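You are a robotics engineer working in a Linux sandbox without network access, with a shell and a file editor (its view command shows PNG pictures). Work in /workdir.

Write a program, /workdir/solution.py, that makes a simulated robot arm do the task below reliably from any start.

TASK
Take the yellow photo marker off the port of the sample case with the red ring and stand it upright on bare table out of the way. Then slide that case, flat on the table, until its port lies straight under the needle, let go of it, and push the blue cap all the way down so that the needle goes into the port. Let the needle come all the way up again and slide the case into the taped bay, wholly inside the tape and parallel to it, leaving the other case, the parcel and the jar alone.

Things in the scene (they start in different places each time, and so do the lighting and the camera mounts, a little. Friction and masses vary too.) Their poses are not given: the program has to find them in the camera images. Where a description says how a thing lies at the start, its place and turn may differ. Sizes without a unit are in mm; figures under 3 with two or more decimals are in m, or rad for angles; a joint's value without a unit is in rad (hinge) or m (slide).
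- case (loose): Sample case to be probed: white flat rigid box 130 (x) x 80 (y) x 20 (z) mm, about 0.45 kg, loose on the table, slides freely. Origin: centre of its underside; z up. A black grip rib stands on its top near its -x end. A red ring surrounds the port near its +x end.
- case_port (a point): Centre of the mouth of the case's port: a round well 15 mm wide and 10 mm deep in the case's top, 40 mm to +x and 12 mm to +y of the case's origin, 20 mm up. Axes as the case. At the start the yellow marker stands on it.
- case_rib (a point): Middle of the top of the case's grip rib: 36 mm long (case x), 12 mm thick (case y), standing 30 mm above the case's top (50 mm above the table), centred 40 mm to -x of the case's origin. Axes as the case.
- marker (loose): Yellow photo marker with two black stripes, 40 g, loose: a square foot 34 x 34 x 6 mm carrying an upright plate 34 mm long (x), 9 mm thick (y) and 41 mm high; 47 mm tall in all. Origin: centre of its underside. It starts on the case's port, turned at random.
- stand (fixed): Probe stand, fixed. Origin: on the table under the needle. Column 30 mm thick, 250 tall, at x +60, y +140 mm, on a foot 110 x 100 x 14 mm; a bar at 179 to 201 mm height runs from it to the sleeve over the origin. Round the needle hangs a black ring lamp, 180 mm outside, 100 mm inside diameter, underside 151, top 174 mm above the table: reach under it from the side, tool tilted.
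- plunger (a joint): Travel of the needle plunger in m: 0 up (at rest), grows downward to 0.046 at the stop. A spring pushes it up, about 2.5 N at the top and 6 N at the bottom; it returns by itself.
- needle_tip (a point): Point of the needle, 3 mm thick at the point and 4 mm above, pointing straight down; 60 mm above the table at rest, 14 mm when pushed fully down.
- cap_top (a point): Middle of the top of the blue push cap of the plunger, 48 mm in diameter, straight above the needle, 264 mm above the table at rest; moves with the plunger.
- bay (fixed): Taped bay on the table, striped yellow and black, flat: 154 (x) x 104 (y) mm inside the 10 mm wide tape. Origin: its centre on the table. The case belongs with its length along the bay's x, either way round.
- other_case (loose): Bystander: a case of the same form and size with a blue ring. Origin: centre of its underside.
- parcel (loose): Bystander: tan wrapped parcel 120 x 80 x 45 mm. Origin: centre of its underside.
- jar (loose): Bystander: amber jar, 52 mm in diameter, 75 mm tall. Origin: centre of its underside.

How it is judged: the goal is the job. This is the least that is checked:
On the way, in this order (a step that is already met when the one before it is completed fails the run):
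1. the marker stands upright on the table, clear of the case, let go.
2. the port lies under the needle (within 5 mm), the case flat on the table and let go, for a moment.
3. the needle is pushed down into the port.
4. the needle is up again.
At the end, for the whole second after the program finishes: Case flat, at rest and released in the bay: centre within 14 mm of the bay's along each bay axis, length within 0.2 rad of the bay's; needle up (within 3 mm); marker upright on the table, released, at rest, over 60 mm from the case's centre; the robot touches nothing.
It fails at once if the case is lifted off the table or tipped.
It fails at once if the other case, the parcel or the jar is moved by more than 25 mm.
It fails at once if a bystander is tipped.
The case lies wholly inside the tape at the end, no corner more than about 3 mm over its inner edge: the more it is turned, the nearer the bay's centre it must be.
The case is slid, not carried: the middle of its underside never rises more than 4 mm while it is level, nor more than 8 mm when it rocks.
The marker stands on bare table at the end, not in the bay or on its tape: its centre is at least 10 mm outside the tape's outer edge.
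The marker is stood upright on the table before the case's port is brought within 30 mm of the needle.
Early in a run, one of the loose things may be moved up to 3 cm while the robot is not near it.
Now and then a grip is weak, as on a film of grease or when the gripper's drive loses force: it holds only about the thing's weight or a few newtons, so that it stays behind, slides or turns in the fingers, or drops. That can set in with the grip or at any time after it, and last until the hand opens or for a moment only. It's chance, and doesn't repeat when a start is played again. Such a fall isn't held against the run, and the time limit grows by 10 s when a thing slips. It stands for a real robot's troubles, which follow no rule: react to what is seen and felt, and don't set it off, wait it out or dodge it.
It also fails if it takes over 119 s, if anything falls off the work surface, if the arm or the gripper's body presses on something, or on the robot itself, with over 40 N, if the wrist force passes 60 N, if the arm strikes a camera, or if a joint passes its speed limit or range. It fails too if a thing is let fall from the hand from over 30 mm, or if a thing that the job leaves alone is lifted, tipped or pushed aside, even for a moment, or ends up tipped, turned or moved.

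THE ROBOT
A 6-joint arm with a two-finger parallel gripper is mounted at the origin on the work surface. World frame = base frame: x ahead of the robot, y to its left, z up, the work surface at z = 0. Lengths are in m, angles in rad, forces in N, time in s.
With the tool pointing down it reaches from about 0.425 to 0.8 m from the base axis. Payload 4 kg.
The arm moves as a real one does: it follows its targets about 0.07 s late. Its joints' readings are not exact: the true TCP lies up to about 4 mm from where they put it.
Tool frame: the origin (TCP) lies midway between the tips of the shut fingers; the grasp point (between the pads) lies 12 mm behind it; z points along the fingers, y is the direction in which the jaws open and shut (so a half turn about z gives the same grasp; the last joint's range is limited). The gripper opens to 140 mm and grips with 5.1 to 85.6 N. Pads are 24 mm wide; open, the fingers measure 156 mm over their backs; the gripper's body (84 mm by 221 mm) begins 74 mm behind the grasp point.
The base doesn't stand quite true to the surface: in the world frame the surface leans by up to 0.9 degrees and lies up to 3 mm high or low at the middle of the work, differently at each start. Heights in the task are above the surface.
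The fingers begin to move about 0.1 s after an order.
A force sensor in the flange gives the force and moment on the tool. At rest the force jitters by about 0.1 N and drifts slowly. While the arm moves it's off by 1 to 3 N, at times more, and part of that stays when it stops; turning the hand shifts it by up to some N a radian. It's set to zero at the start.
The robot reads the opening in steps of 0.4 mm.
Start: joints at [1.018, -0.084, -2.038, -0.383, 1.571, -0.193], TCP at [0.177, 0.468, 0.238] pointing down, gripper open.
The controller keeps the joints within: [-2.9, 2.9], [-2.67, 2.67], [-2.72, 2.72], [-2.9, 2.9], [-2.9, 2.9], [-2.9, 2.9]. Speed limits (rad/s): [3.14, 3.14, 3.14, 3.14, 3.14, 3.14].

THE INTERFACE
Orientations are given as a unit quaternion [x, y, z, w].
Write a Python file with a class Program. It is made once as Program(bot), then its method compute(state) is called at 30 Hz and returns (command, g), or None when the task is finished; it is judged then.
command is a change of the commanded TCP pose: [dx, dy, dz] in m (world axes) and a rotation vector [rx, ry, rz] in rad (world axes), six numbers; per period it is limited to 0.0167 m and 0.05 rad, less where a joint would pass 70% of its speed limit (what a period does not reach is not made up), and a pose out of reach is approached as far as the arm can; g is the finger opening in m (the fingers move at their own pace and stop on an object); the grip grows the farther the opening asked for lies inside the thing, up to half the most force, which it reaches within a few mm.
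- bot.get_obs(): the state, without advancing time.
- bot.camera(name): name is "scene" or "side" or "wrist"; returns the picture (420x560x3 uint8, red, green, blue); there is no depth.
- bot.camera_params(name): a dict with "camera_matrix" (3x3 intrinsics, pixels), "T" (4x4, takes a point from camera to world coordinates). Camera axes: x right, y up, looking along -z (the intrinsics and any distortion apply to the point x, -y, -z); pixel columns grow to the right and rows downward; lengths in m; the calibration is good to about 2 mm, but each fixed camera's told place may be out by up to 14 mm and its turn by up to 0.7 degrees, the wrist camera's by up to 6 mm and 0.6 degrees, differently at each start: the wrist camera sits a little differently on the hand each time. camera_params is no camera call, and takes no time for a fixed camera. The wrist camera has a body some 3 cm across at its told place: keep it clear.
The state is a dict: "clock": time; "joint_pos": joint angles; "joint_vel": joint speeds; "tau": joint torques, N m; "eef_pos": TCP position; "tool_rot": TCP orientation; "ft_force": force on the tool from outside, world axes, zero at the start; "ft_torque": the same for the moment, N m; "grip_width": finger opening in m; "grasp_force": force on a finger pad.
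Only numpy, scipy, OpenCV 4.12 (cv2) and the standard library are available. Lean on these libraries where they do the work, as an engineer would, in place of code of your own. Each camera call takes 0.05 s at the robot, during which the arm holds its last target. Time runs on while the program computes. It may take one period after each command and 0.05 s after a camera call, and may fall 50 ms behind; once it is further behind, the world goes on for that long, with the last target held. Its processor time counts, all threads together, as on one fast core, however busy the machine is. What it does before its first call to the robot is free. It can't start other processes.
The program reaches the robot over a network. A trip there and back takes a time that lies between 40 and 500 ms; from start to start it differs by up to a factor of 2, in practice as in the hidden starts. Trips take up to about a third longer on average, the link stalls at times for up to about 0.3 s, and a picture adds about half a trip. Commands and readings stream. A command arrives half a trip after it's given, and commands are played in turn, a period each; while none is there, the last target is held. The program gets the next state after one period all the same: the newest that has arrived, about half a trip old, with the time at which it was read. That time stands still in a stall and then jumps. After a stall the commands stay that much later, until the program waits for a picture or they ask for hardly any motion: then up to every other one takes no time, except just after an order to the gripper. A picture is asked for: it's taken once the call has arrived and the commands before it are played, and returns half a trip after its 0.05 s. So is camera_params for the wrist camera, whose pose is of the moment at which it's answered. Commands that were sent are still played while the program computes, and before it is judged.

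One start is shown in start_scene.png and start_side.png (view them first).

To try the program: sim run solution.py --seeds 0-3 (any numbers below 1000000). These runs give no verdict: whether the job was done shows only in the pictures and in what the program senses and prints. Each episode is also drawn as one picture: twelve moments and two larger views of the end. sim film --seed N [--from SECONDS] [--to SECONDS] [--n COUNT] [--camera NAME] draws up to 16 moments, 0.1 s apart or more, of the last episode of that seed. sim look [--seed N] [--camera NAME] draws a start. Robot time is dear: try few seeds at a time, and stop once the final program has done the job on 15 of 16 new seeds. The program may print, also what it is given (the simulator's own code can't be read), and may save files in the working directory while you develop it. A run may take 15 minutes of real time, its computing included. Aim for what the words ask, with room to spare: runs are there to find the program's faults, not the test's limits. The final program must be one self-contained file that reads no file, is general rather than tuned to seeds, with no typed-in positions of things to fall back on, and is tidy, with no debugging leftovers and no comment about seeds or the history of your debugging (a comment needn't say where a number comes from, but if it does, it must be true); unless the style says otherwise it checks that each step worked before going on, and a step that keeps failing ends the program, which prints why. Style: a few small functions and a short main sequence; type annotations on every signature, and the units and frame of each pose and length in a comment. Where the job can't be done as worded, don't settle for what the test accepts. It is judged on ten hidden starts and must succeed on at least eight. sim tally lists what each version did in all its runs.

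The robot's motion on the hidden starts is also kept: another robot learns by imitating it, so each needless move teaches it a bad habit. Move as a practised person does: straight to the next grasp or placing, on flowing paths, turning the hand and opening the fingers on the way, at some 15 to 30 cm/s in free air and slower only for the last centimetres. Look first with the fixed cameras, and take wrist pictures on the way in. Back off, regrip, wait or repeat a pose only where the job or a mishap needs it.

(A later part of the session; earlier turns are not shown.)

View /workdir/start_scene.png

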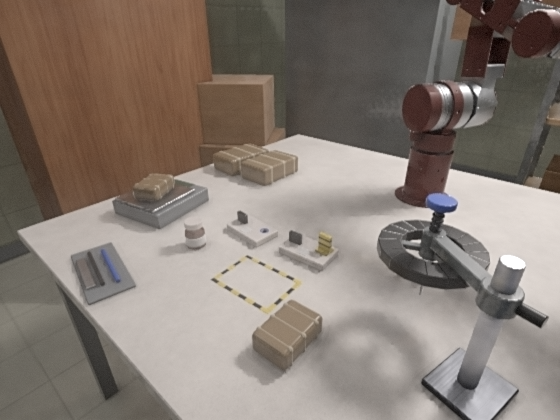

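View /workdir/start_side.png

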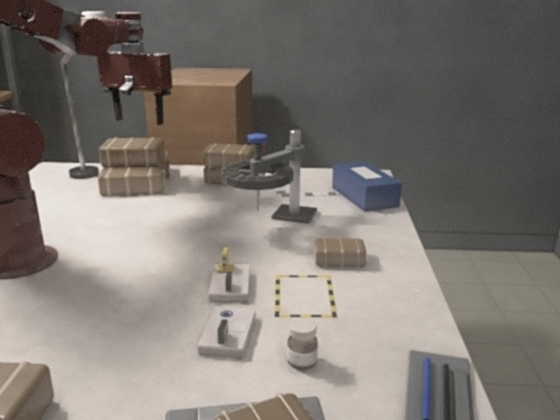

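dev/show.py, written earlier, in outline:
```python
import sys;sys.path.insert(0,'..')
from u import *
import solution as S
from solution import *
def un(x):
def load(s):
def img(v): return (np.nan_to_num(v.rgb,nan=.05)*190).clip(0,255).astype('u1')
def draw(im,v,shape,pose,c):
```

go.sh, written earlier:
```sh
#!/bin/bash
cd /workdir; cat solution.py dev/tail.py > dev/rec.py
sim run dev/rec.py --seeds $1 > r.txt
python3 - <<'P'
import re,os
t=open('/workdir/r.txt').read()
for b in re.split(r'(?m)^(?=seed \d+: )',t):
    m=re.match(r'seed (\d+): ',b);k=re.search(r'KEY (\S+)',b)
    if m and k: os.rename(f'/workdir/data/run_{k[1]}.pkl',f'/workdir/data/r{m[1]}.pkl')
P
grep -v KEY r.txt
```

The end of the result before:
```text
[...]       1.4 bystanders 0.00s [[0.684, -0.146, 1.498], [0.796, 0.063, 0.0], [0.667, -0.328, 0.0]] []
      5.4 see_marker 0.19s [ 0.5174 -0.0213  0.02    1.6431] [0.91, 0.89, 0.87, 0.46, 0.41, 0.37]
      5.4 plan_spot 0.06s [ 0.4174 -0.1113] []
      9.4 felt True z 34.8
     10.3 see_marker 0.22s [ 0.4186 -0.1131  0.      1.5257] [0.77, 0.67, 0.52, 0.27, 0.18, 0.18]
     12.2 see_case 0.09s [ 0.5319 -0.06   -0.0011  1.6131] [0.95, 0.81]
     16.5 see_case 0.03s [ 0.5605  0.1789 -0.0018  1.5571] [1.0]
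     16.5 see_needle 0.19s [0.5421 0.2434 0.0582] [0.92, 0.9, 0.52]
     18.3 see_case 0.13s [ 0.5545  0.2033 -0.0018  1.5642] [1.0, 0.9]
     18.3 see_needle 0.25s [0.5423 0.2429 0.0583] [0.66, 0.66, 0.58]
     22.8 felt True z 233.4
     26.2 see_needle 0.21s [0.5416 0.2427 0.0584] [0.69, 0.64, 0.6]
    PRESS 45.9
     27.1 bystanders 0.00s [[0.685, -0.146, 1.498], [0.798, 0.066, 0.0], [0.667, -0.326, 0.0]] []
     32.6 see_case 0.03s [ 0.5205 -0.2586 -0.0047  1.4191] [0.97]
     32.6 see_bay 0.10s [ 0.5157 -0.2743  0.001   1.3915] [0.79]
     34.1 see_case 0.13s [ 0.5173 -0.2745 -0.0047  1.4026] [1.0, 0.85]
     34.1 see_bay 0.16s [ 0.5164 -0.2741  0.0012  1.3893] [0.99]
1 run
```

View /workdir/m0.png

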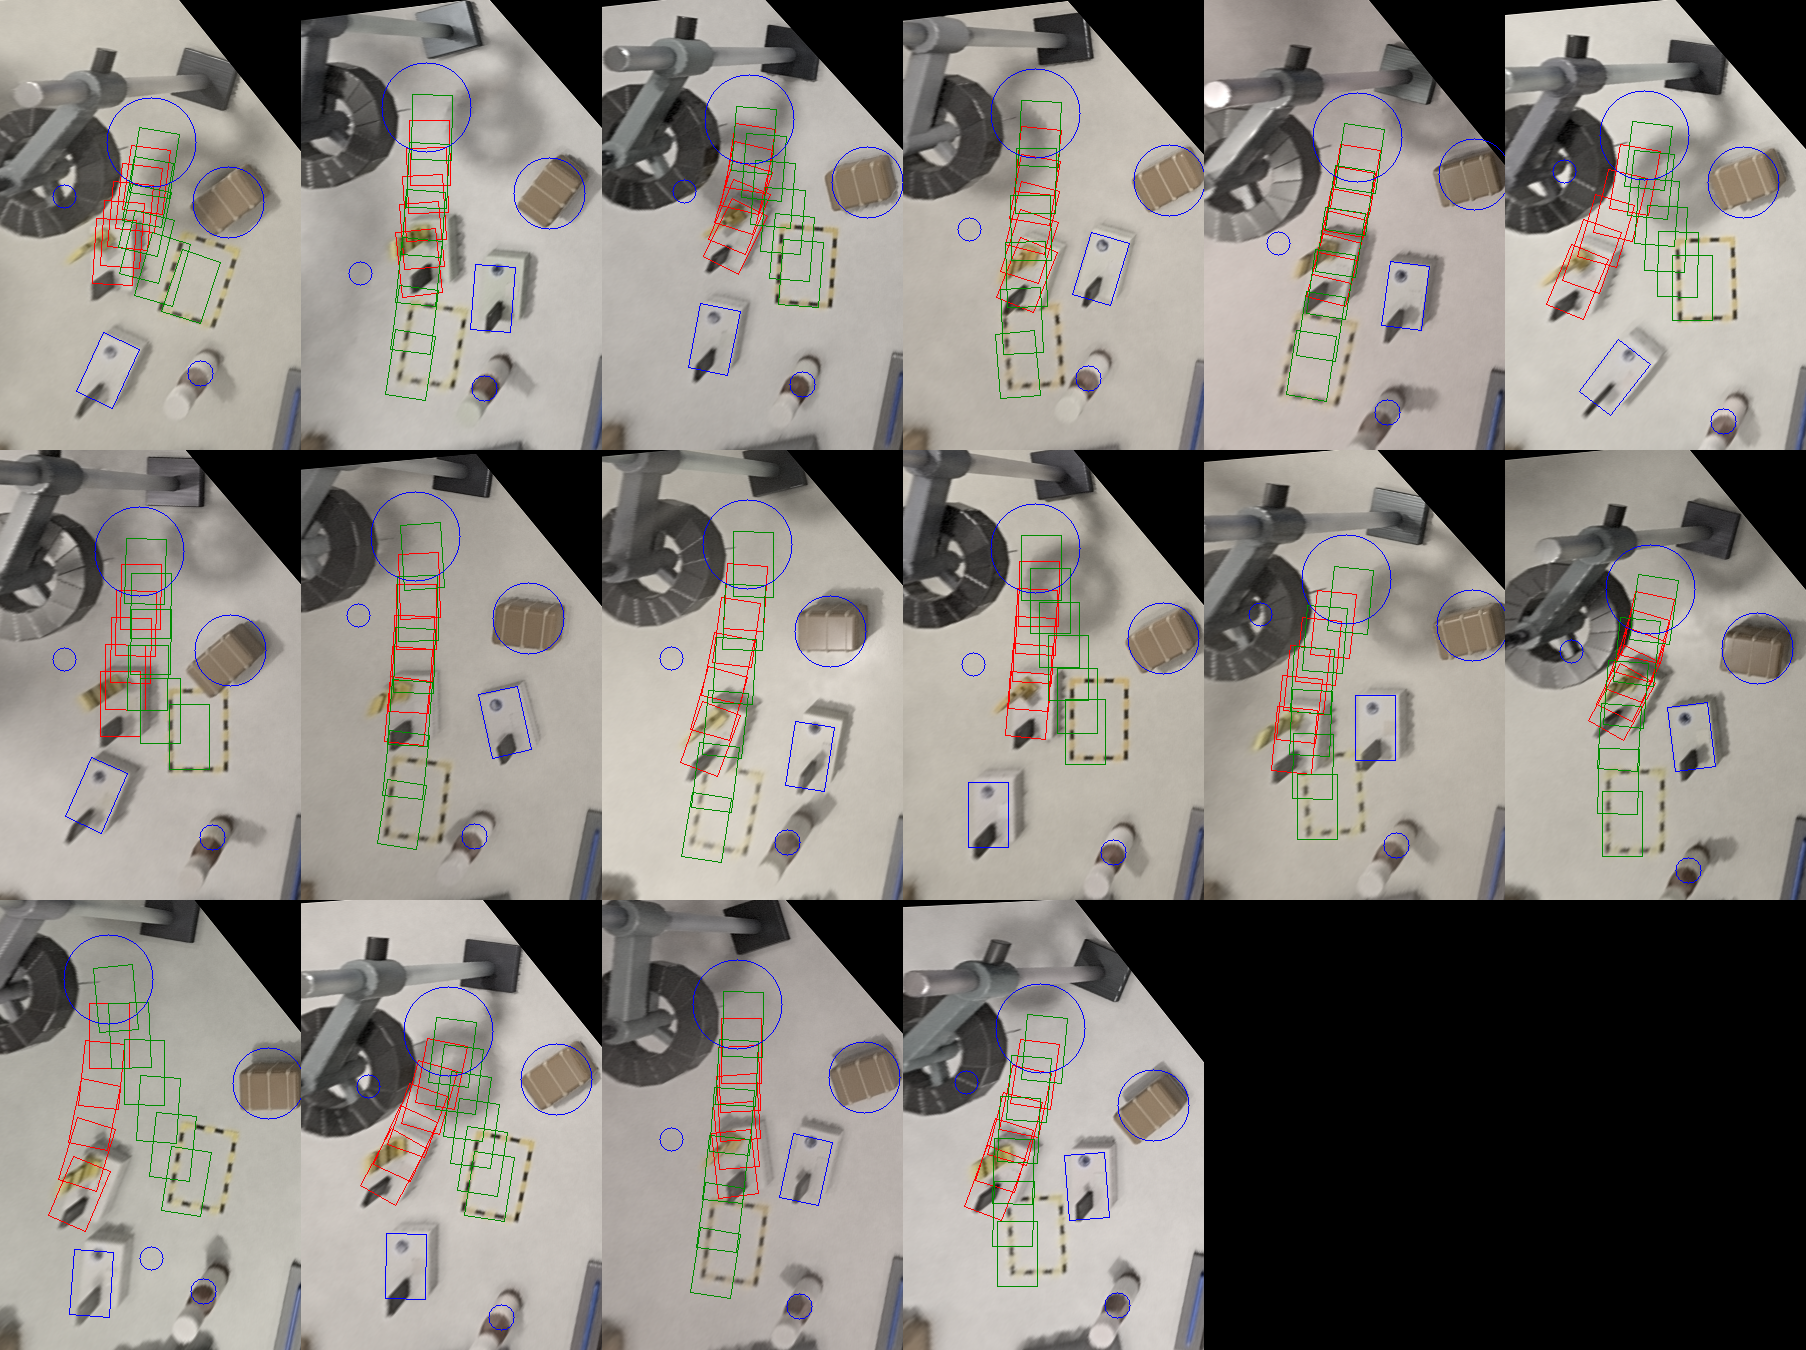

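```bash
cd /workdir/dev; cat > t10.py <<'E'
from show import *
_b=S.bar_end;st=[]
def be(bar,al): st.append(bar.max());return _b(bar,al)
S.bar_end=be
out=[]
for s in sys.argv[1:]:
    for n,t,a,k,r,f in [c for c in load(s)['calls'] if c[0]=='see_needle']:
        v,g=un(a);p,q=see_lamp(v,g);b,c=see_tip(v,p if q>.6 else g,.008 if q>.6 else .025)
        print(s,round(t,1),p[:2]*1e3,b[:2]*1e3,round(q,2),round(c,1),'strength %.1f'%st[-1])
        w=cv2.getRectSubPix(np.nan_to_num(v.rgb),(41,61),v.project(b-(0,.0015,0)).tolist())
        w=cv2.resize(((w-np.median(w))*900+128).clip(0,255).astype('u1'),None,fx=5,fy=5,interpolation=cv2.INTER_CUBIC);cv2.line(w,(0,152),(60,152),(255,0,0));out.append(w)
sheet(out,7)
E
python3 t10.py 11 12 8 14
```

View /workdir/m0.png

```text
11 15.9 [595.8762 181.1142] [597.0642 174.3256] 0.97 3.5 strength 5.7
11 17.4 [596.714  180.4329] [597.3678 179.3323] 0.73 3.6 strength 9.3
11 19.7 [596.8186 180.0613] [596.8341 177.2369] 0.74 3.9 strength 11.3
11 27.0 [596.228  179.4953] [596.3213 177.474 ] 0.71 4.0 strength 10.2
12 18.3 [524.1066 297.912 ] [524.7314 293.4772] 0.98 3.8 strength 17.2
12 20.0 [523.501  297.7296] [524.8236 294.4573] 0.79 3.8 strength 22.2
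12 27.8 [523.2695 296.2285] [523.5953 293.1098] 0.86 3.4 strength 24.1
8 19.1 [587.2251 243.9791] [585.0409 273.2242] 0.26 4.1 strength 18.0
8 21.0 [583.6664 274.8828] [585.0678 272.7611] 0.71 3.9 strength 25.3
8 28.5 [583.2638 274.2957] [584.6325 272.766 ] 0.72 3.8 strength 21.4
14 19.5 [577.9142 244.8969] [577.4449 242.8599] 0.75 4.6 strength 12.8
14 21.3 [579.2662 244.1091] [577.0971 242.963 ] 0.63 4.5 strength 15.9
14 30.3 [578.3534 243.476 ] [576.1922 242.3364] 0.62 4.4 strength 14.8
```

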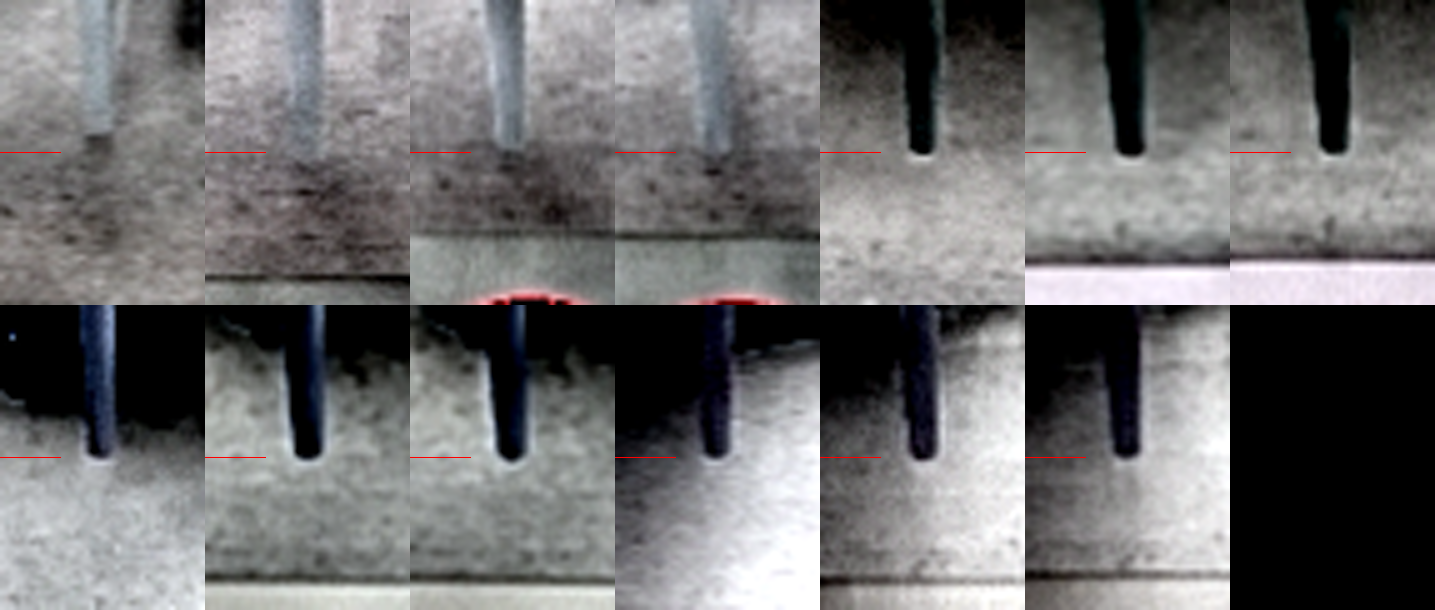

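```bash
cd /workdir && cat -n solution.py
```

```bash
cd /workdir && cat dev/tail.py dev/go.sh dev/ed.py dev/tr.py; ls dev data | head -100; sim tally
```

```text
     1	"""Probe the red-ringed sample case under the needle and park it in the taped bay.
     2	
     3	Lengths are in m, angles in rad, forces in N; the frame is the world's unless a comment names another.
     4	A thing's pose is [x, y, z, yaw] of its origin. A hand pose is [x, y, z, yaw, tilt] of the grasp point:
     5	the fingers lean from straight down by `tilt` towards the heading `yaw`, the wrist camera on top.
     6	"""
     7	from contextlib import suppress
     8	from dataclasses import dataclass
     9	from itertools import product
    10	from typing import Any, Callable, Generator, Sequence
    11	
    12	import cv2
    13	import numpy as np
    14	from scipy.interpolate import BSpline
    15	from scipy.ndimage import gaussian_filter, maximum_filter, uniform_filter1d
    16	from scipy.optimize import least_squares
    17	from scipy.spatial.transform import Rotation
    18	
    19	Array = np.ndarray
    20	Numbers = Sequence[float] | Array
    21	Command = tuple[Array, float]  # change of the TCP pose (m, rad; world axes) and finger opening (m)
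    22	Motion = Generator[Command, None, Any]
    23	
    24	
    25	# ---------------------------------------------------------------- geometry
    26	
    27	def box(length: float, width: float, low: float, high: float, x: float = 0, y: float = 0) -> Array:
    28	    """Corners of a box centred over (x, y); m, in its owner's frame."""
    29	    return np.array(list(product((x - length / 2, x + length / 2), (y - width / 2, y + width / 2), (low, high))))
    30	
    31	
    32	def disc(radius: float, x: float, y: float, z: float) -> Array:
    33	    """Corners of a level, sixteen-sided disc centred on (x, y, z); m, in its owner's frame."""
    34	    angle = np.arange(16) * np.pi / 8
    35	    return np.c_[np.cos(angle), np.sin(angle), np.zeros(16)] * radius / np.cos(np.pi / 16) + (x, y, z)
    36	
    37	
    38	def fingers(opening: float, length: float) -> list[Array]:
    39	    """The last `length` of the two tapered fingers; m, tool frame."""
    40	    ends = ((0.0075, -0.003), (0.0075 + 0.07 * length, -length))  # thickness, z
    41	    return [np.vstack([box(0.024, thick, z, z, y=side * (opening + thick) / 2) for thick, z in ends])
    42	            for side in (-1, 1)]
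    43	
    44	
    45	def carried(pose: Array, points: Numbers) -> Array:
    46	    """World places of points (m) given in the frame of a thing's pose."""
    47	    c, s = np.cos(pose[3]), np.sin(pose[3])
    48	    return np.asarray(points) @ np.array([[c, s, 0], [-s, c, 0], [0, 0, 1]]) + pose[:3]
    49	
    50	
    51	def placed(local: Array, point: Array, yaw: float) -> Array:
    52	    """Pose of a thing turned by `yaw` whose point `local` (m, own frame) lies at `point` (m, world)."""
    53	    return np.append(point[:3] - carried(np.array([0, 0, 0, yaw]), local), yaw)
    54	
    55	
    56	def nearest(yaw: float, to: float, period: float) -> float:
    57	    """The equivalent of `yaw`, under a symmetry of that period, that lies nearest to `to`; rad."""
    58	    return to + (yaw - to + period / 2) % period - period / 2
    59	
    60	
    61	def heading(vector: Array) -> float:
    62	    """Direction of a vector seen from above; rad."""
    63	    return float(np.arctan2(vector[1], vector[0]))
    64	
    65	
    66	def apart(a: Array, b: Array) -> float:
    67	    """Level distance between two points or poses; m."""
    68	    return float(np.hypot(*(a[:2] - b[:2])))
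    69	
    70	
    71	def turn_of(hand: Array) -> Rotation:
    72	    """Orientation of the tool frame in the world for a hand pose."""
    73	    return Rotation.from_euler("ZYX", [hand[3], -hand[4], np.pi])
    74	
    75	
    76	def backed(hand: Array, distance: float) -> Array:
    77	    """A hand pose drawn back along the fingers by `distance` (m)."""
    78	    return hand - np.r_[turn_of(hand).apply([0, 0, distance]), 0, 0]
    79	
    80	
    81	def curve(way: Sequence[Array]) -> Array:
    82	    """Poses along a smooth path from the first pose to the last, rounding the corners at the others."""
    83	    degree = min(2, len(way) - 1)
    84	    knots = np.r_[np.zeros(degree), np.linspace(0, 1, len(way) - degree + 1), np.ones(degree)]
    85	    return BSpline(knots, np.array(way), degree)(np.linspace(0, 1, 20 * len(way)))
    86	
    87	
    88	# Points and convex solids in their owner's frame; m.
    89	PORT = np.array([0.040, 0.012, 0.020])
    90	NEEDLE = np.array([0.040, 0.012, 0.060])  # the tip at rest, seen from a case that lies under it
    91	RIB = np.array([-0.040, 0.0, 0.035])
    92	RIB_GRIP = np.array([-0.044, 0.0, 0.047])
    93	MARKER_GRIP = np.array([0.0, 0.0, 0.033])
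    94	RING_SHAPE = [disc(0.0128, *PORT)]
    95	RIB_SHAPE = [np.r_[box(0.036, 0.012, 0.020, 0.048, RIB[0]), box(0.032, 0.008, 0.050, 0.050, RIB[0])]]  # bevelled
    96	CASE_EDGE = np.array([(x, y, 0) for x in np.linspace(-0.065, 0.065, 5) for y in (-0.04, 0, 0.04)])
    97	MARKER_SHAPE = [box(0.034, 0.034, 0, 0.006), box(0.034, 0.009, 0.006, 0.047)]
    98	BAY_SHAPE = ([box(0.174, 0.010, 0, 0, y=y) for y in (-0.057, 0.057)]
    99	             + [box(0.010, 0.124, 0, 0, x=x) for x in (-0.082, 0.082)])
   100	LAMP_SHAPE = [np.r_[disc(0.09, 0, 0, 0.091), disc(0.09, 0, 0, 0.114)]]  # from the needle's tip at rest
   101	HAND_BODY = box(0.036, 0.221, -0.110, -0.086)  # what the wrist camera sees of the gripper's body, tool frame
   102	GRASP_DEPTH = 0.012                            # grasp point behind the TCP
   103	CAP_TOP, STROKE = 0.264, 0.046                 # height above the table at rest, and the plunger's travel
   104	WORK_CENTRE, WORK_RADIUS, REACH = np.array([0.61, 0.0]), 0.46, 0.89  # the part of the table that is searched; m
   105	
   106	PERIOD = 1 / 30                      # s
   107	FREE_SPEED, SLIDE_SPEED = 0.28, 0.13  # m/s
   108	OPEN = 0.056                         # finger opening round the marker and the rib; m
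   109	MARKER_TILT, LAMP_TILT, BAY_TILT = np.radians([25, 51, 15])
   110	FACING = np.radians(87)              # the hand's heading at ease: the last joint allows 45 degrees either way
   111	UP = np.array([0, 0, 1, 0, 0])       # raises a hand pose
   112	HAND_SCALE = np.array([1, 1, 1, 0.24, 0.24])  # weighs a hand pose's turns against its shifts; m/rad
   113	TRIES = 4
   114	
   115	
   116	class Failure(Exception):
   117	    """A step did not work; the message says why."""
   118	
   119	
   120	# ---------------------------------------------------------------- vision
   121	
   122	@dataclass
   123	class View:
   124	    """A picture with its calibration."""
   125	    rgb: Array     # scaled so that the table is (1, 1, 1); NaN where the hand hides the scene
   126	    matrix: Array  # intrinsics; pixels
   127	    pose: Array    # 4x4, camera to world; m
   128	
   129	    def __post_init__(self) -> None:
   130	        few = self.rgb[::6, ::6].reshape(-1, 3)
   131	        white = np.median(few[few.sum(1) >= np.percentile(few.sum(1), 70)], axis=0)
   132	        self.rgb = self.rgb.astype(np.float32) / white.astype(np.float32)
   133	
   134	    def project(self, points: Array) -> Array:
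   135	        """Pixels (column, row) of world points (m)."""
   136	        ray = (points - self.pose[:3, 3]) @ self.pose[:3, :3] * (1, -1, -1) @ self.matrix.T
   137	        return ray[..., :2] / ray[..., 2:]
   138	
   139	    def sample(self, pixels: Array) -> Array:
   140	        """Red, green and blue at a grid of pixels; NaN outside the picture."""
   141	        rgb = cv2.remap(self.rgb, pixels.astype(np.float32), None, cv2.INTER_LINEAR, borderValue=(np.nan,) * 3)
   142	        return np.moveaxis(rgb, -1, 0)
   143	
   144	
   145	COLOURS: dict[str, Callable[[Array, Array, Array], Array]] = {
   146	    "yellow": lambda r, g, b: np.minimum(r, g) - b - np.abs(r - g) / 2,
   147	    "blue": lambda r, g, b: b - np.maximum(r, g),
   148	    "red": lambda r, g, b: r - g - np.abs(g - b) / 2,
   149	    "tan": lambda r, g, b: np.minimum(r - b, r / 5),
   150	    "black": lambda r, g, b: 0.75 - r - 2 * np.abs(r - b),
   151	    "yellowish": lambda r, g, b: (r + g) / 2 - b,
   152	    "dark": lambda r, g, b: 1 - b,
   153	}
   154	
   155	# Colour, height (m) and size (m) of the patches that mark the other case's port, the parcel and the jar.
   156	PATCHES = [("blue", PORT[2], (0.022, 0.022)), ("tan", 0.025, (0.1, 0.1)), ("red", 0.04, (0.044, 0.044))]
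   157	
   158	
   159	def match(image: Array, cell: float, size: Numbers, rim: float) -> tuple[Array, Array]:
   160	    """Per cell (m) of a plan view: how well a rectangle of `size` (m), filled `rim` (m) deep, fits, and its yaw."""
   161	    half = int((np.hypot(*size) / 2 + 0.012) / cell)
   162	    x, y = np.mgrid[-half:half + 1, -half:half + 1] * cell
   163	    yaws = np.arange(0, np.pi, np.pi / 20) if size[0] != size[1] else np.zeros(1)
   164	    scores = []
   165	    for c, s in zip(np.cos(yaws), np.sin(yaws)):
   166	        outside = np.maximum(np.abs(c * x + s * y) - size[0] / 2, np.abs(c * y - s * x) - size[1] / 2)
   167	        on = (outside <= 0) & (outside > -rim)
   168	        off = (outside < 0.012) & ~on
   169	        scores.append(cv2.filter2D(image, -1, (on / on.sum() - off / off.sum()).astype(np.float32)))
   170	    return gaussian_filter(np.max(scores, axis=0), min(*size, rim) / cell / 5), yaws[np.argmax(scores, axis=0)]
   171	
   172	
   173	def locate(views: list[View], colour: str, z: float, size: Numbers, near: Array = WORK_CENTRE,
   174	           within: Numbers = (0, WORK_RADIUS), rim: float = 1.0, shun: Numbers = (0, 0)) -> Array:
   175	    """Rough pose of a coloured patch of `size` at height `z`, a distance `within` from `near`, not at `shun`; all m."""
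   176	    cell = 0.005 if within[1] > 0.2 else 0.002
   177	    steps = np.arange(-within[1] - max(size) / 2, within[1] + max(size) / 2, cell)
   178	    grid = np.stack(np.meshgrid(near[0] + steps, near[1] + steps, [z], indexing="ij"), -1)[:, :, 0]
   179	    distance = np.hypot(*np.meshgrid(steps, steps))
   180	    allowed = (distance >= within[0]) & (distance <= within[1]) & (np.linalg.norm(grid[..., :2], axis=-1) < REACH)
   181	    allowed &= np.linalg.norm(grid[..., :2] - shun[:2], axis=-1) > 0.05
   182	    plans = [view.sample(view.project(grid)) for view in views]
   183	    maps = [match(np.nan_to_num(COLOURS[colour](*rgb) / (rgb.max(0) + 0.15)).clip(0), cell, size, rim)
   184	            for rgb in plans]
   185	    # The cameras disagree by a few cm, mostly along their lines of sight: pair their peaks, then cross the lines.
   186	    agreed = np.prod([maximum_filter(score.clip(0) * allowed, int(0.04 / cell)) for score, _ in maps], axis=0)
   187	    if agreed.max() < 0.01 ** len(views):
   188	        raise Failure(f"no {colour} patch is seen where one is expected")
   189	    allowed &= np.abs(grid - grid.reshape(-1, 3)[agreed.argmax()]).max(-1) <= 0.02 + cell
   190	    weights, pull, turn = np.zeros((2, 2)), np.zeros(2), 0j
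   191	    for view, (score, yaws) in zip(views, maps):
   192	        peak = np.unravel_index((score * allowed).argmax(), score.shape)
   193	        sight = grid[peak][:2] - view.pose[:2, 3]
   194	        weight = np.eye(2) - 0.85 * np.outer(sight, sight) / (sight @ sight)
   195	        weights, pull, turn = weights + weight, pull + weight @ grid[peak][:2], turn + np.exp(2j * yaws[peak])
   196	    return np.r_[np.linalg.solve(weights, pull), z, np.angle(turn) / 2]
   197	
   198	
   199	def outline(view: View, shape: list[Array], pose: Array) -> tuple[Array, Array]:
   200	    """Points (m, own frame) along a shape's silhouette, and its outward normals in the picture."""
   201	    pixels = [view.project(carried(pose, solid)).astype(np.float32) for solid in shape]
   202	    hulls = [cv2.convexHull(corners, returnPoints=False)[:, 0] for corners in pixels]
   203	    points, normals = [], []
   204	    for solid, corners, hull in zip(shape, pixels, hulls):
   205	        loop = np.append(hull, hull[0])
   206	        sides = np.diff(corners[loop], axis=0)
   207	        ends = np.r_[0, np.hypot(*sides.T).cumsum()]
   208	        side, share = np.divmod(np.interp(np.arange(2, ends[-1], 5), ends, np.arange(len(loop))), 1)
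   209	        side, share = side.astype(int), share[:, None]
   210	        free = np.ones(len(side), bool)
   211	        for other in (c[h] for c, h in zip(pixels, hulls) if c is not corners):
   212	            free &= [cv2.pointPolygonTest(other, p, True) < -1 for p in corners[hull[side]] + share * sides[side]]
   213	        points.append((solid[hull[side]] + share * np.diff(solid[loop], axis=0)[side])[free])
   214	        normals.append((sides[side, ::-1] * (1, -1) / np.diff(ends)[side, None])[free])
   215	    return np.vstack(points), np.vstack(normals)
   216	
   217	
   218	def contrast(view: View, shape: list[Array], colour: str, pose: Array) -> float:
   219	    """How much more of its colour there is just inside a shape's outline than just outside, edge by edge."""
   220	    points, normals = outline(view, shape, pose)
   221	    pixels = view.project(carried(pose, points))[:, None] + normals[:, None] * [[-3], [3]]
   222	    inside, outside = COLOURS[colour](*view.sample(pixels)).T
   223	    return float(np.nansum((inside - outside).clip(-0.2, 0.2)))
   224	
   225	
   226	def refine(view: View, shape: list[Array], colour: str, guess: Array, spread: Numbers,
   227	           spans: Numbers = (12, 6, 3)) -> tuple[Array, float]:
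   228	    """Fit a shape to the edges of its colour within `spans` (pixels) of its outline.
   229	
   230	    `spread` (m, m, m, rad) is the doubt about the guess. Gives the pose and the share of the unhidden
   231	    outline that lies on an edge."""
   232	    pose = guess
   233	    for span in spans:
   234	        points, normals = outline(view, shape, pose)
   235	        steps = np.arange(-span, span + 0.1, 0.25)
   236	        start = view.project(carried(pose, points))
   237	        profile = COLOURS[colour](*view.sample(start[:, None] + normals[:, None] * steps[:, None]))
   238	        shown = np.isfinite(profile).all(1)
   239	        fall = -uniform_filter1d(np.gradient(np.nan_to_num(profile), 0.25, axis=1), 5, axis=1)
   240	        shift, found = steps[fall.argmax(1)], shown & (fall.max(1) > 0.03)
   241	
   242	        def misses(trial: Array) -> Array:
   243	            """Pixels from the outline at a trial pose to the edges found."""
   244	            return (((view.project(carried(trial, points)) - start) * normals).sum(1) - shift)[found]
   245	
   246	        soft = span / 2  # edges farther off than this pull little
   247	        pose = least_squares(lambda trial: np.r_[soft * np.arctan(misses(trial) / soft), (trial - guess) / spread],
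   248	                             pose, x_scale=spread, max_nfev=8).x
   249	    return pose, np.sum(np.abs(misses(pose)) < 1.5) / max(shown.sum(), 20)
   250	
   251	
   252	def case_at(views: list[View], port: Array, shun: Numbers = (0, 0)) -> Array:
< truncated lines 253-441 >
...np.pi * pace))
   442	        poses = np.stack([np.interp(done / done[-1] * along[-1], along, part) for part in path.T], axis=1)
   443	        return uniform_filter1d(np.r_[path[[0, 0]], poses, path[[-1, -1]]], 5, axis=0, mode="nearest")
   444	
   445	    def move(self, *way: Array, speed: float = FREE_SPEED, opening: float | None = None) -> Motion:
   446	        """Flow by the hand poses of `way` to the last, setting the opening (m) once under way."""
   447	        poses = self.timed(curve([self.pose, *way]), speed)
   448	        for index, pose in enumerate(poses):
   449	            if opening is not None and index > len(poses) / 3:
   450	                self.opening = opening
   451	            yield self.step(pose)
   452	
   453	    def wait(self, seconds: float, done: Callable[[], bool] = lambda: False) -> Motion:
   454	        """Hold still for that long, or until `done`."""
   455	        for _ in range(round(seconds / PERIOD)):
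   456	            if done():
   457	                return
   458	            yield self.step(self.pose)
   459	
   460	    def holds(self) -> bool:
   461	        """Whether something presses on the pads."""
   462	        return self.state["grasp_force"] > 0.1
   463	
   464	    def grip(self, thickness: float) -> Motion:
   465	        """Close the fingers on a thing of that thickness (m), so lightly that it slips before anything is forced."""
   466	        self.opening = thickness - 0.0005
   467	        yield from self.wait(1.2, lambda: self.holds() and self.state["grip_width"] < thickness + 0.001)
   468	
   469	    def release(self) -> Motion:
   470	        """Open the fingers and give them the time to do so."""
   471	        self.opening = OPEN
   472	        yield from self.wait(0.3)
   473	
   474	    def feel_down(self, lead: float, force: float, floor: float) -> Motion:
   475	        """Sink until pushed up with `force` (N, as read) or down to the height `floor` (m); says which.
   476	
   477	        The target stays about `lead` (m) below the reading, which bounds the force however late the link is."""
   478	        for leeway in np.linspace(lead, 1.5 * lead, round(5 / PERIOD)):
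   479	            if self.sensed()[2] < floor:
   480	                break
   481	            if self.state["ft_force"][2] > force and apart(self.sensed(), self.pose) < 0.002:
   482	                return True
   483	            z = np.clip(self.sensed()[2] - leeway, self.pose[2] - 0.0004, self.pose[2])
   484	            yield self.step(np.r_[self.pose[:2], z, self.pose[3:]])
   485	        return False
   486	
   487	    def look(self) -> Motion:
   488	        """Let the arm settle and take a wrist picture, with the hand blanked out; gives the View."""
   489	        yield from self.wait(0.1)
   490	        picture = self.bot.camera("wrist")
   491	        self.state = self.bot.get_obs()
   492	        if not self.holds() and np.abs((self.sensed() - self.pose) * HAND_SCALE).max() > 0.004:
   493	            self.synchronise()  # the controller did not follow all commands
   494	        view = View(picture, self.matrix, self.tool() @ self.mount)
   495	        hidden = np.zeros(picture.shape[:2], np.uint8)
   496	        for solid in fingers(self.state["grip_width"], 0.09) + [HAND_BODY]:
   497	            corners = view.project(solid @ self.tool()[:3, :3].T + self.state["eef_pos"])
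   498	            cv2.fillConvexPoly(hidden, cv2.convexHull(corners.astype(np.int32)), 1)
   499	        view.rgb[cv2.dilate(hidden, np.ones((9, 9))) > 0] = np.nan
   500	        return view
   501	
   502	    def survey(self) -> list[View]:
   503	        """Pictures from the two fixed cameras; the arm must be in free air."""
   504	        told = {name: self.bot.camera_params(name) for name in ("scene", "side")}
   505	        views = [View(self.bot.camera(name), c["camera_matrix"], c["T"]) for name, c in told.items()]
   506	        self.state = self.bot.get_obs()
   507	        self.synchronise()
   508	        return views
   509	
   510	
   511	# ---------------------------------------------------------------- the steps
   512	
   513	def on_rib(case: Array, tilt: float) -> Array:
   514	    """Hand pose that grips the rib of a case."""
   515	    return np.r_[carried(case, RIB_GRIP), case[3], tilt]
   516	
   517	
   518	def carry(arm: Arm, case: Array, spot: Array) -> Motion:
   519	    """Carry the held marker low, off the case, and set it down at `spot` [x, y] (m); gives where it was last held."""
   520	    grasp, down = arm.pose, np.r_[spot, MARKER_GRIP[2] + 0.004, FACING, MARKER_TILT]
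   521	    level = np.linspace(grasp, down, 20)
   522	    level[:, 2] = grasp[2] + 0.013
   523	    off_case = level[np.argmax(clearance(level, [footprint(case, 0.13, 0.08)]) > 0.03)]
   524	    last = arm.sensed()
   525	    for pose in arm.timed(curve([grasp, level[0], off_case, down + 0.01 * UP, down]), 0.2):
   526	        if not arm.holds():
   527	            return last[:2]
   528	        last = arm.sensed()
   529	        yield arm.step(pose)
   530	    yield from arm.feel_down(0.002, arm.state["ft_force"][2] + 4, down[2] - 0.011)
   531	    return spot
   532	
   533	
   534	def clear_marker(arm: Arm, way: list[Array], case: Array, spot_for: Callable[[Array], Array]) -> Motion:
   535	    """Stand the marker on the table, coming by the hand poses `way`; gives the marker's and the case's pose."""
   536	    place, levels = carried(case, PORT)[:2], [PORT[2]]
   537	    for attempt in range(TRIES):
   538	        over = np.r_[place - (0, 0.035), PORT[2] + MARKER_GRIP[2], FACING, MARKER_TILT]
   539	        yield from arm.move(*way, backed(over, 0.09), opening=OPEN)
   540	        marker = see_marker((yield from arm.look()), place, levels)
   541	        if attempt == 0:
   542	            case = placed(PORT, marker, case[3])
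   543	            spot = spot_for(case)
   544	        # Either pair of the plate's sides will do: that spares the wrist and keeps the hand's long side off the lamp.
   545	        grasp = np.r_[carried(marker, MARKER_GRIP), nearest(marker[3], heading(marker) + 1.6, np.pi / 2), MARKER_TILT]
   546	        thickness = 0.009 if abs(np.cos(grasp[3] - marker[3])) > 0.5 else 0.034
   547	        yield from arm.move(backed(grasp, 0.045), grasp, speed=0.22, opening=thickness + 0.022)
   548	        yield from arm.grip(thickness)
   549	        place = yield from carry(arm, case, spot)
   550	        yield from arm.release()
   551	        if apart(place, spot) < 0.005:
   552	            with suppress(Failure):
   553	                marker = see_marker((yield from arm.look()), spot, [0])
   554	                if apart(marker, spot) < 0.015:
   555	                    return marker, case
   556	        levels, way = [0, PORT[2]], [backed(arm.pose, 0.05)]
   557	    raise Failure("the marker keeps slipping from the fingers")
   558	
   559	
   560	def reach_rib(arm: Arm, case: Array, tilt: float) -> Motion:
   561	    """Put the open fingers astride the rib of the case at about that pose; gives the pose seen on the way in."""
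   562	    over = backed(on_rib(case, tilt), 0.07)
   563	    clear = backed(arm.pose, 0.06 / np.cos(arm.pose[4]))
   564	    yield from arm.move(clear, np.r_[over[:2], max(over[2], clear[2]), over[3:]], over)
   565	    case = see_case((yield from arm.look()), case, doubt=0.005)
   566	    yield from arm.move(backed(on_rib(case, tilt), 0.035), on_rib(case, tilt), speed=0.2, opening=0.034)
   567	    return case
   568	
   569	
   570	def slide(arm: Arm, route: Array, tilt: float, speed: float) -> Motion:
   571	    """Slide the held case along its poses `route` at `speed` (m/s), easing the hand to `tilt`.
   572	
   573	    Stops if the rib leaves the fingers. Gives the case's pose as reckoned from the hand's."""
   574	    start = arm.sensed()
   575	    grip = np.append(carried(np.array([0, 0, 0, -route[0, 3]]), start[:3] - route[0, :3])[:2], RIB_GRIP[2])
   576	    twist, tilts = start[3] - route[0, 3], np.linspace(arm.pose[4], tilt, len(route))
   577	    for pose in arm.timed(np.array([np.r_[carried(c, grip), c[3] + twist, t] for c, t in zip(route, tilts)]), speed):
   578	        if not arm.holds():
   579	            break
   580	        # The table leans a little: aiming just below the height read keeps the case lightly pressed onto it.
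   581	        pose[2] = np.clip(arm.sensed()[2] - 0.0005, start[2] - 0.007, start[2] + 0.007)
   582	        yield arm.step(pose)
   583	    hand = arm.pose if arm.holds() else arm.sensed()
   584	    return placed(grip, hand, hand[3] - twist)
   585	
   586	
   587	def bring(arm: Arm, goal: Array, see_goal: Callable[[View, Array], Array], tilt: float, tolerance: float,
   588	          things: list[Array]) -> Motion:
   589	    """Slide the case, its rib between the open fingers, to within `tolerance` (m) of `goal` and let go.
   590	
   591	    `see_goal` corrects the goal pose from a wrist picture. Gives the corrected goal."""
   592	    def measure(held: bool) -> Motion:
   593	        """Correct the poses from a wrist picture; says whether the rib is still in place between the fingers."""
   594	        nonlocal case, goal
   595	        view = yield from arm.look()
   596	        case = see_case(view, case, held)
   597	        if apart(carried(case, RIB_GRIP), arm.pose) > 0.008:
   598	            return False
   599	        goal = see_goal(view, np.r_[goal[:2], case[2], goal[3]])
   600	        return True
   601	
   602	    for _ in range(TRIES):
   603	        yield from arm.grip(0.012)
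   604	        case, in_place = placed(RIB_GRIP, arm.sensed(), arm.pose[3]), True
   605	        if apart(case, goal) > 0.04:
   606	            route = plan_slide(case, goal, things)
   607	            case = yield from slide(arm, route[np.hypot(*(route - goal)[:, :2].T) > 0.014], tilt, SLIDE_SPEED)
   608	            in_place = arm.holds() and (yield from measure(held=True))
   609	        if in_place:
   610	            case = yield from slide(arm, curve([case, goal]), tilt, SLIDE_SPEED / 2.5)
   611	            in_place = arm.holds()
   612	        yield from arm.release()
   613	        if not (in_place and (yield from measure(held=False))):
   614	            yield from reach_rib(arm, case, arm.pose[4])
   615	        elif apart(carried(case, PORT), carried(goal, PORT)) > tolerance or abs(case[3] - goal[3]) > 0.06:
   616	            yield from arm.move(on_rib(case, arm.pose[4]))
   617	        else:
   618	            return goal
   619	    raise Failure("the case does not get to its place")
   620	
   621	
   622	def see_probing(view: View, goal: Array) -> Array:
   623	    """Pose of the case with its port under the needle, corrected from a picture."""
   624	    return placed(NEEDLE, see_needle(view, carried(goal, NEEDLE)), goal[3])
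   625	
   626	
   627	def stroke(arm: Arm, touch: Array, free: float) -> Motion:
   628	    """Push the cap from the hand pose `touch` to its stop and let it up; `free` is the idle upward force (N)."""
   629	    yield from arm.move(touch - (STROKE - 0.003) * UP, speed=0.07)
   630	    stopped = yield from arm.feel_down(0.002, free + 10, touch[2] - STROKE - 0.012)
   631	    yield from arm.move(touch + 0.008 * UP, speed=0.12)
   632	    if not stopped:
   633	        raise Failure("the cap's stop was not felt")
   634	
   635	
   636	def press_cap(arm: Arm, probed: Array) -> Motion:
   637	    """Go round the lamp, push the cap over the case at that pose and come back; gives the plunger's travel (m)."""
   638	    home, free = arm.pose, arm.state["ft_force"][2]
   639	    corner = GRASP_DEPTH * np.cos(home[4]) + 0.012 * np.sin(home[4])  # lowest edge of the fingers below the grasp point
   640	    touch, out = np.r_[carried(probed, (*NEEDLE[:2], CAP_TOP + corner)), home[3:]], backed(home, 0.08)
   641	    way = [out, np.r_[out[:2], touch[2:]] + 0.03 * UP, touch + 0.03 * UP]
   642	    yield from arm.move(*way, touch + 0.008 * UP, opening=0.0)
   643	    heights = [touch[2]]
   644	    for command in stroke(arm, touch, free):
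   645	        if arm.holds():
   646	            heights.append(arm.sensed()[2])
   647	        yield command
   648	    yield from arm.move(*way[::-1], home, opening=0.04)
   649	    if apart(see_probing((yield from arm.look()), probed), probed) > 0.003:
   650	        raise Failure("the needle has not come up again")
   651	    return np.ptp(heights)
   652	
   653	
   654	def job(arm: Arm) -> Motion:
   655	    """The main sequence."""
   656	    yield from arm.wait(0.1)  # the arm settles on its target once it is commanded
   657	    arm.calibrate()
   658	    views = arm.survey()
   659	    tip = np.append(locate(views, "blue", CAP_TOP - 0.006, (0.044, 0.044))[:2], NEEDLE[2])
   660	    probed = placed(NEEDLE, tip, heading(tip) + 1.15)  # so turned, the tilted arm stays clear of its own base
   661	    case = case_at(views, locate(views, "yellow", 0.04, (0.026, 0.026)))
   662	    bay = locate(views, "yellowish", 0, (0.174, 0.124), rim=0.01)
   663	    bay[3] = nearest(bay[3], FACING, np.pi)
   664	    places = [locate(views, *patch) for patch in PATCHES]
   665	    other_yaw = case_at(views, places[0], carried(case, RIB))[3]
   666	    things = bystanders(places, other_yaw)
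   667	
   668	    past_lamp = [np.r_[0.48 * tip[:2] / np.hypot(*tip[:2]), arm.pose[2], FACING, MARKER_TILT / 2],
   669	                 np.r_[case[:2], arm.pose[2], FACING, MARKER_TILT]]
   670	    marker, case = yield from clear_marker(arm, past_lamp, case, lambda seen: plan_spot(seen, probed, bay, things))
   671	    marker = footprint(marker, radius=0.024)
   672	    yield from reach_rib(arm, case, LAMP_TILT)
   673	    for _ in range(2):
   674	        probed = yield from bring(arm, probed, see_probing, LAMP_TILT, 0.0025, things + [marker])
   675	        if (yield from press_cap(arm, probed)) > STROKE - 0.0035:  # on the case's top the needle stops 6 mm early
   676	            break
   677	    else:
   678	        raise Failure("the needle does not go into the port")
   679	    views = arm.survey()
   680	    things = bystanders([follow(views, *pair) for pair in zip(PATCHES, places)], other_yaw)
   681	    yield from bring(arm, bay, see_bay, BAY_TILT, 0.005, things + [marker])
   682	    yield from arm.move(backed(arm.pose, 0.08))
   683	
   684	
   685	class Program:
   686	    """Plays the main sequence, one command a period."""
   687	
   688	    def __init__(self, bot: Any) -> None:
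   689	        cv2.setNumThreads(1)
   690	        self.arm = Arm(bot)
   691	        self.commands = job(self.arm)
   692	
   693	    def compute(self, state: dict[str, Any]) -> Command | None:
   694	        self.arm.state = state
   695	        try:
   696	            return next(self.commands, None)
   697	        except Failure as failure:
   698	            print(f"Stopped: {failure}.")
   699	            return None
```

```text

# ---- development recorder
import pickle as _pk, time as _t, traceback as _tb
np.set_printoptions(precision=4,suppress=True,linewidth=170)
_cur={}
def _put(*x): _pk.dump(x,_cur['f']);_cur['f'].flush()
def _cv(x):
    if isinstance(x,View): return ('V',x.idx,x.matrix,x.pose,x.__dict__.get('mask'))
    return [_cv(y) for y in x] if isinstance(x,(list,tuple)) else x
_pi=View.__post_init__
def _pi2(s): s.idx=_cur['n'];_pi(s)
View.__post_init__=_pi2
def _wrap(name,show=True):
    f=globals()[name]
    def g(*a,**k):
        if name=='refine':
            r=f(*a,**k);_cur['fit']=_cur.get('fit',[])+[round(r[1],2)];_cur['ref']=r;return r
        if isinstance(a[0],View): a[0].mask=np.packbits(np.isnan(a[0].rgb[...,0]))
        t=_t.process_time();_cur['fit']=[];c=_cur['arm'].state['clock']
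        try: r=f(*a,**k)
        except Exception as e:
            _put('calls',name,c,_cv(a),k,None,0);print(f'{c:5.1f} !',name,e,sorted(map(float,_cur['fit'])));raise
        dt=_t.process_time()-t
        _put('calls',name,c,_cv(a),k,r,_cur['fit'])
        if show: print(f'{c:5.1f} {name} {dt:.2f}s',np.array(r)[:,:3].round(3).tolist() if name=='bystanders' else r,sorted(map(float,_cur['fit']))[::-1])
        return r
    globals()[name]=g
for _n in ('refine','see_marker','see_case','see_bay','see_needle','plan_spot','bystanders'): _wrap(_n)
_wrap('plan_slide',False)
_P=Program
class _Bot:
    def __init__(s,b): s.b=b;s.get_obs=b.get_obs;s.camera_params=b.camera_params
    def camera(s,n):
        im=s.b.camera(n);_cur['n']+=1;_put('pics',n,im,s.b.get_obs(),s.b.camera_params(n) if n!='wrist' else None);return im
class Program(_P):
    def __init__(s,bot):
        k=f'{_t.time():.4f}';print('KEY',k);_cur.update(f=open(f'/workdir/data/run_{k}.pkl','wb'),n=-1)
        super().__init__(_Bot(bot));_cur['arm']=s.arm
    def compute(s,st):
        try: c=super().compute(st)
        except Exception: print(_tb.format_exc());c=None
        if c is None: s.arm.bot.camera('scene');s.arm.bot.camera('side')
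        g=s.commands;names=[]
        while g is not None and getattr(g,'gi_frame',None): names.append(g.gi_code.co_name);g=g.gi_yieldfrom
        _put('st',s.arm.state,s.arm.pose.copy(),s.arm.sensed(),s.arm.opening,'/'.join(names[1:]))
        return c
_pc=press_cap
def press_cap(arm,probed):
    r=yield from _pc(arm,probed);print('PRESS %.1f'%(r*1e3));return r
_fd=Arm.feel_down
def _fd2(s,*a):
    r=yield from _fd(s,*a)
    print(f"{s.state['clock']:5.1f} felt",r,'z %.1f'%(s.sensed()[2]*1e3))
    if s.pose[2]>.2 and __import__('os').path.exists('/workdir/dev/CHECK'): s.bot.camera('scene');s.bot.camera('side')
    return r
Arm.feel_down=_fd2
_ca=Arm.calibrate
def _ca2(s): _ca(s);print('mount',_cur['ref']);_put('mount',s.mount)
Arm.calibrate=_ca2
#!/bin/bash
cd /workdir; cat solution.py dev/tail.py > dev/rec.py
sim run dev/rec.py --seeds $1 > r.txt
python3 - <<'P'
import re,os
t=open('/workdir/r.txt').read()
for b in re.split(r'(?m)^(?=seed \d+: )',t):
    m=re.match(r'seed (\d+): ',b);k=re.search(r'KEY (\S+)',b)
    if m and k: os.rename(f'/workdir/data/run_{k[1]}.pkl',f'/workdir/data/r{m[1]}.pkl')
P
grep -v KEY r.txt
s=open('/workdir/solution.py').read()
def rep(a,b):
    global s
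    assert s.count(a)==1,(s.count(a),a)
    s=s.replace(a,b)
def save(): open('/workdir/solution.py','w').write(s)
from show import *
L=load(sys.argv[1]);t0,t1,n=map(float,sys.argv[2:5])
for i,(st,p,m,g,name) in enumerate(L['st']):
    if t0<=st['clock']<=t1 and i%int(n)==0: print(f"{st['clock']:5.2f} {name:28s}",(p*[1e3,1e3,1e3,57.3,57.3]).round(1),'z %.2f'%(m[2]*1e3),'F',st['ft_force'].round(1),'g %.1f %.1f %.1fN'%(g*1e3,st['grip_width']*1e3,st['grasp_force']))
data:
p1.pkl
r0.pkl
r1.pkl
r10.pkl
r11.pkl
r12.pkl
r13.pkl
r14.pkl
r2.pkl
r3.pkl
r4.pkl
r5.pkl
r6.pkl
r7.pkl
r8.pkl
r9.pkl
s000.pkl
s001.pkl
s002.pkl
s003.pkl
s004.pkl
s005.pkl
s006.pkl
s007.pkl
s008.pkl
s009.pkl
s010.pkl
s011.pkl
s012.pkl
s013.pkl
s014.pkl
s015.pkl

dev:
a.py
b.py
c.py
ed.py
go.sh
ik.py
kin.py
probe0.py
probe1.py
rec.py
show.py
t1.py
t10.py
t2.py
t3.py
t4.py
t5.py
t6.py
t7.py
t8.py
t9.py
tail.py
tf.py
tf2.py
tr.py
tv.py
u.py
vis.py
version 1, dev/probe0.py: 2 runs, on seeds 0-1; peak wrist force 0 N, highest fall 0 mm, largest shift of a thing to be left alone 0 mm
version 2, dev/probe0.py: 16 runs, on seeds 0-15; peak wrist force 0 N, highest fall 0 mm, largest shift of a thing to be left alone 0 mm
version 3, dev/probe1.py: 1 runs, on seeds 0; peak wrist force 44 N, highest fall 0 mm, largest shift of a thing to be left alone 0 mm
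version 4, dev/rec.py: 1 runs, on seeds 0; peak wrist force 8 N, highest fall 0 mm, largest shift of a thing to be left alone 0 mm
version 5, dev/rec.py: 1 runs, on seeds 0; peak wrist force 68 N, highest fall 0 mm, largest shift of a thing to be left alone 0 mm
version 6, dev/rec.py: 1 runs, on seeds 0; peak wrist force 15 N, highest fall 0 mm, largest shift of a thing to be left alone 0 mm
version 7, dev/rec.py: 1 runs, on seeds 0; peak wrist force 15 N, highest fall 0 mm, largest shift of a thing to be left alone 0 mm
version 8, dev/rec.py: 4 runs, on seeds 1-4; peak wrist force 17 N, highest fall 0 mm, largest shift of a thing to be left alone 0 mm
version 9, dev/rec.py: 4 runs, on seeds 5-8; peak wrist force 19 N, highest fall 0 mm, largest shift of a thing to be left alone 0 mm
version 10, dev/rec.py: 6 runs, on seeds 9-14; peak wrist force 19 N, highest fall 1 mm, largest shift of a thing to be left alone 0 mm
version 11, dev/rec.py: 3 runs, on seeds 1,11-12; peak wrist force 20 N, highest fall 0 mm, largest shift of a thing to be left alone 0 mm
The program as it stands hasn't run.
```

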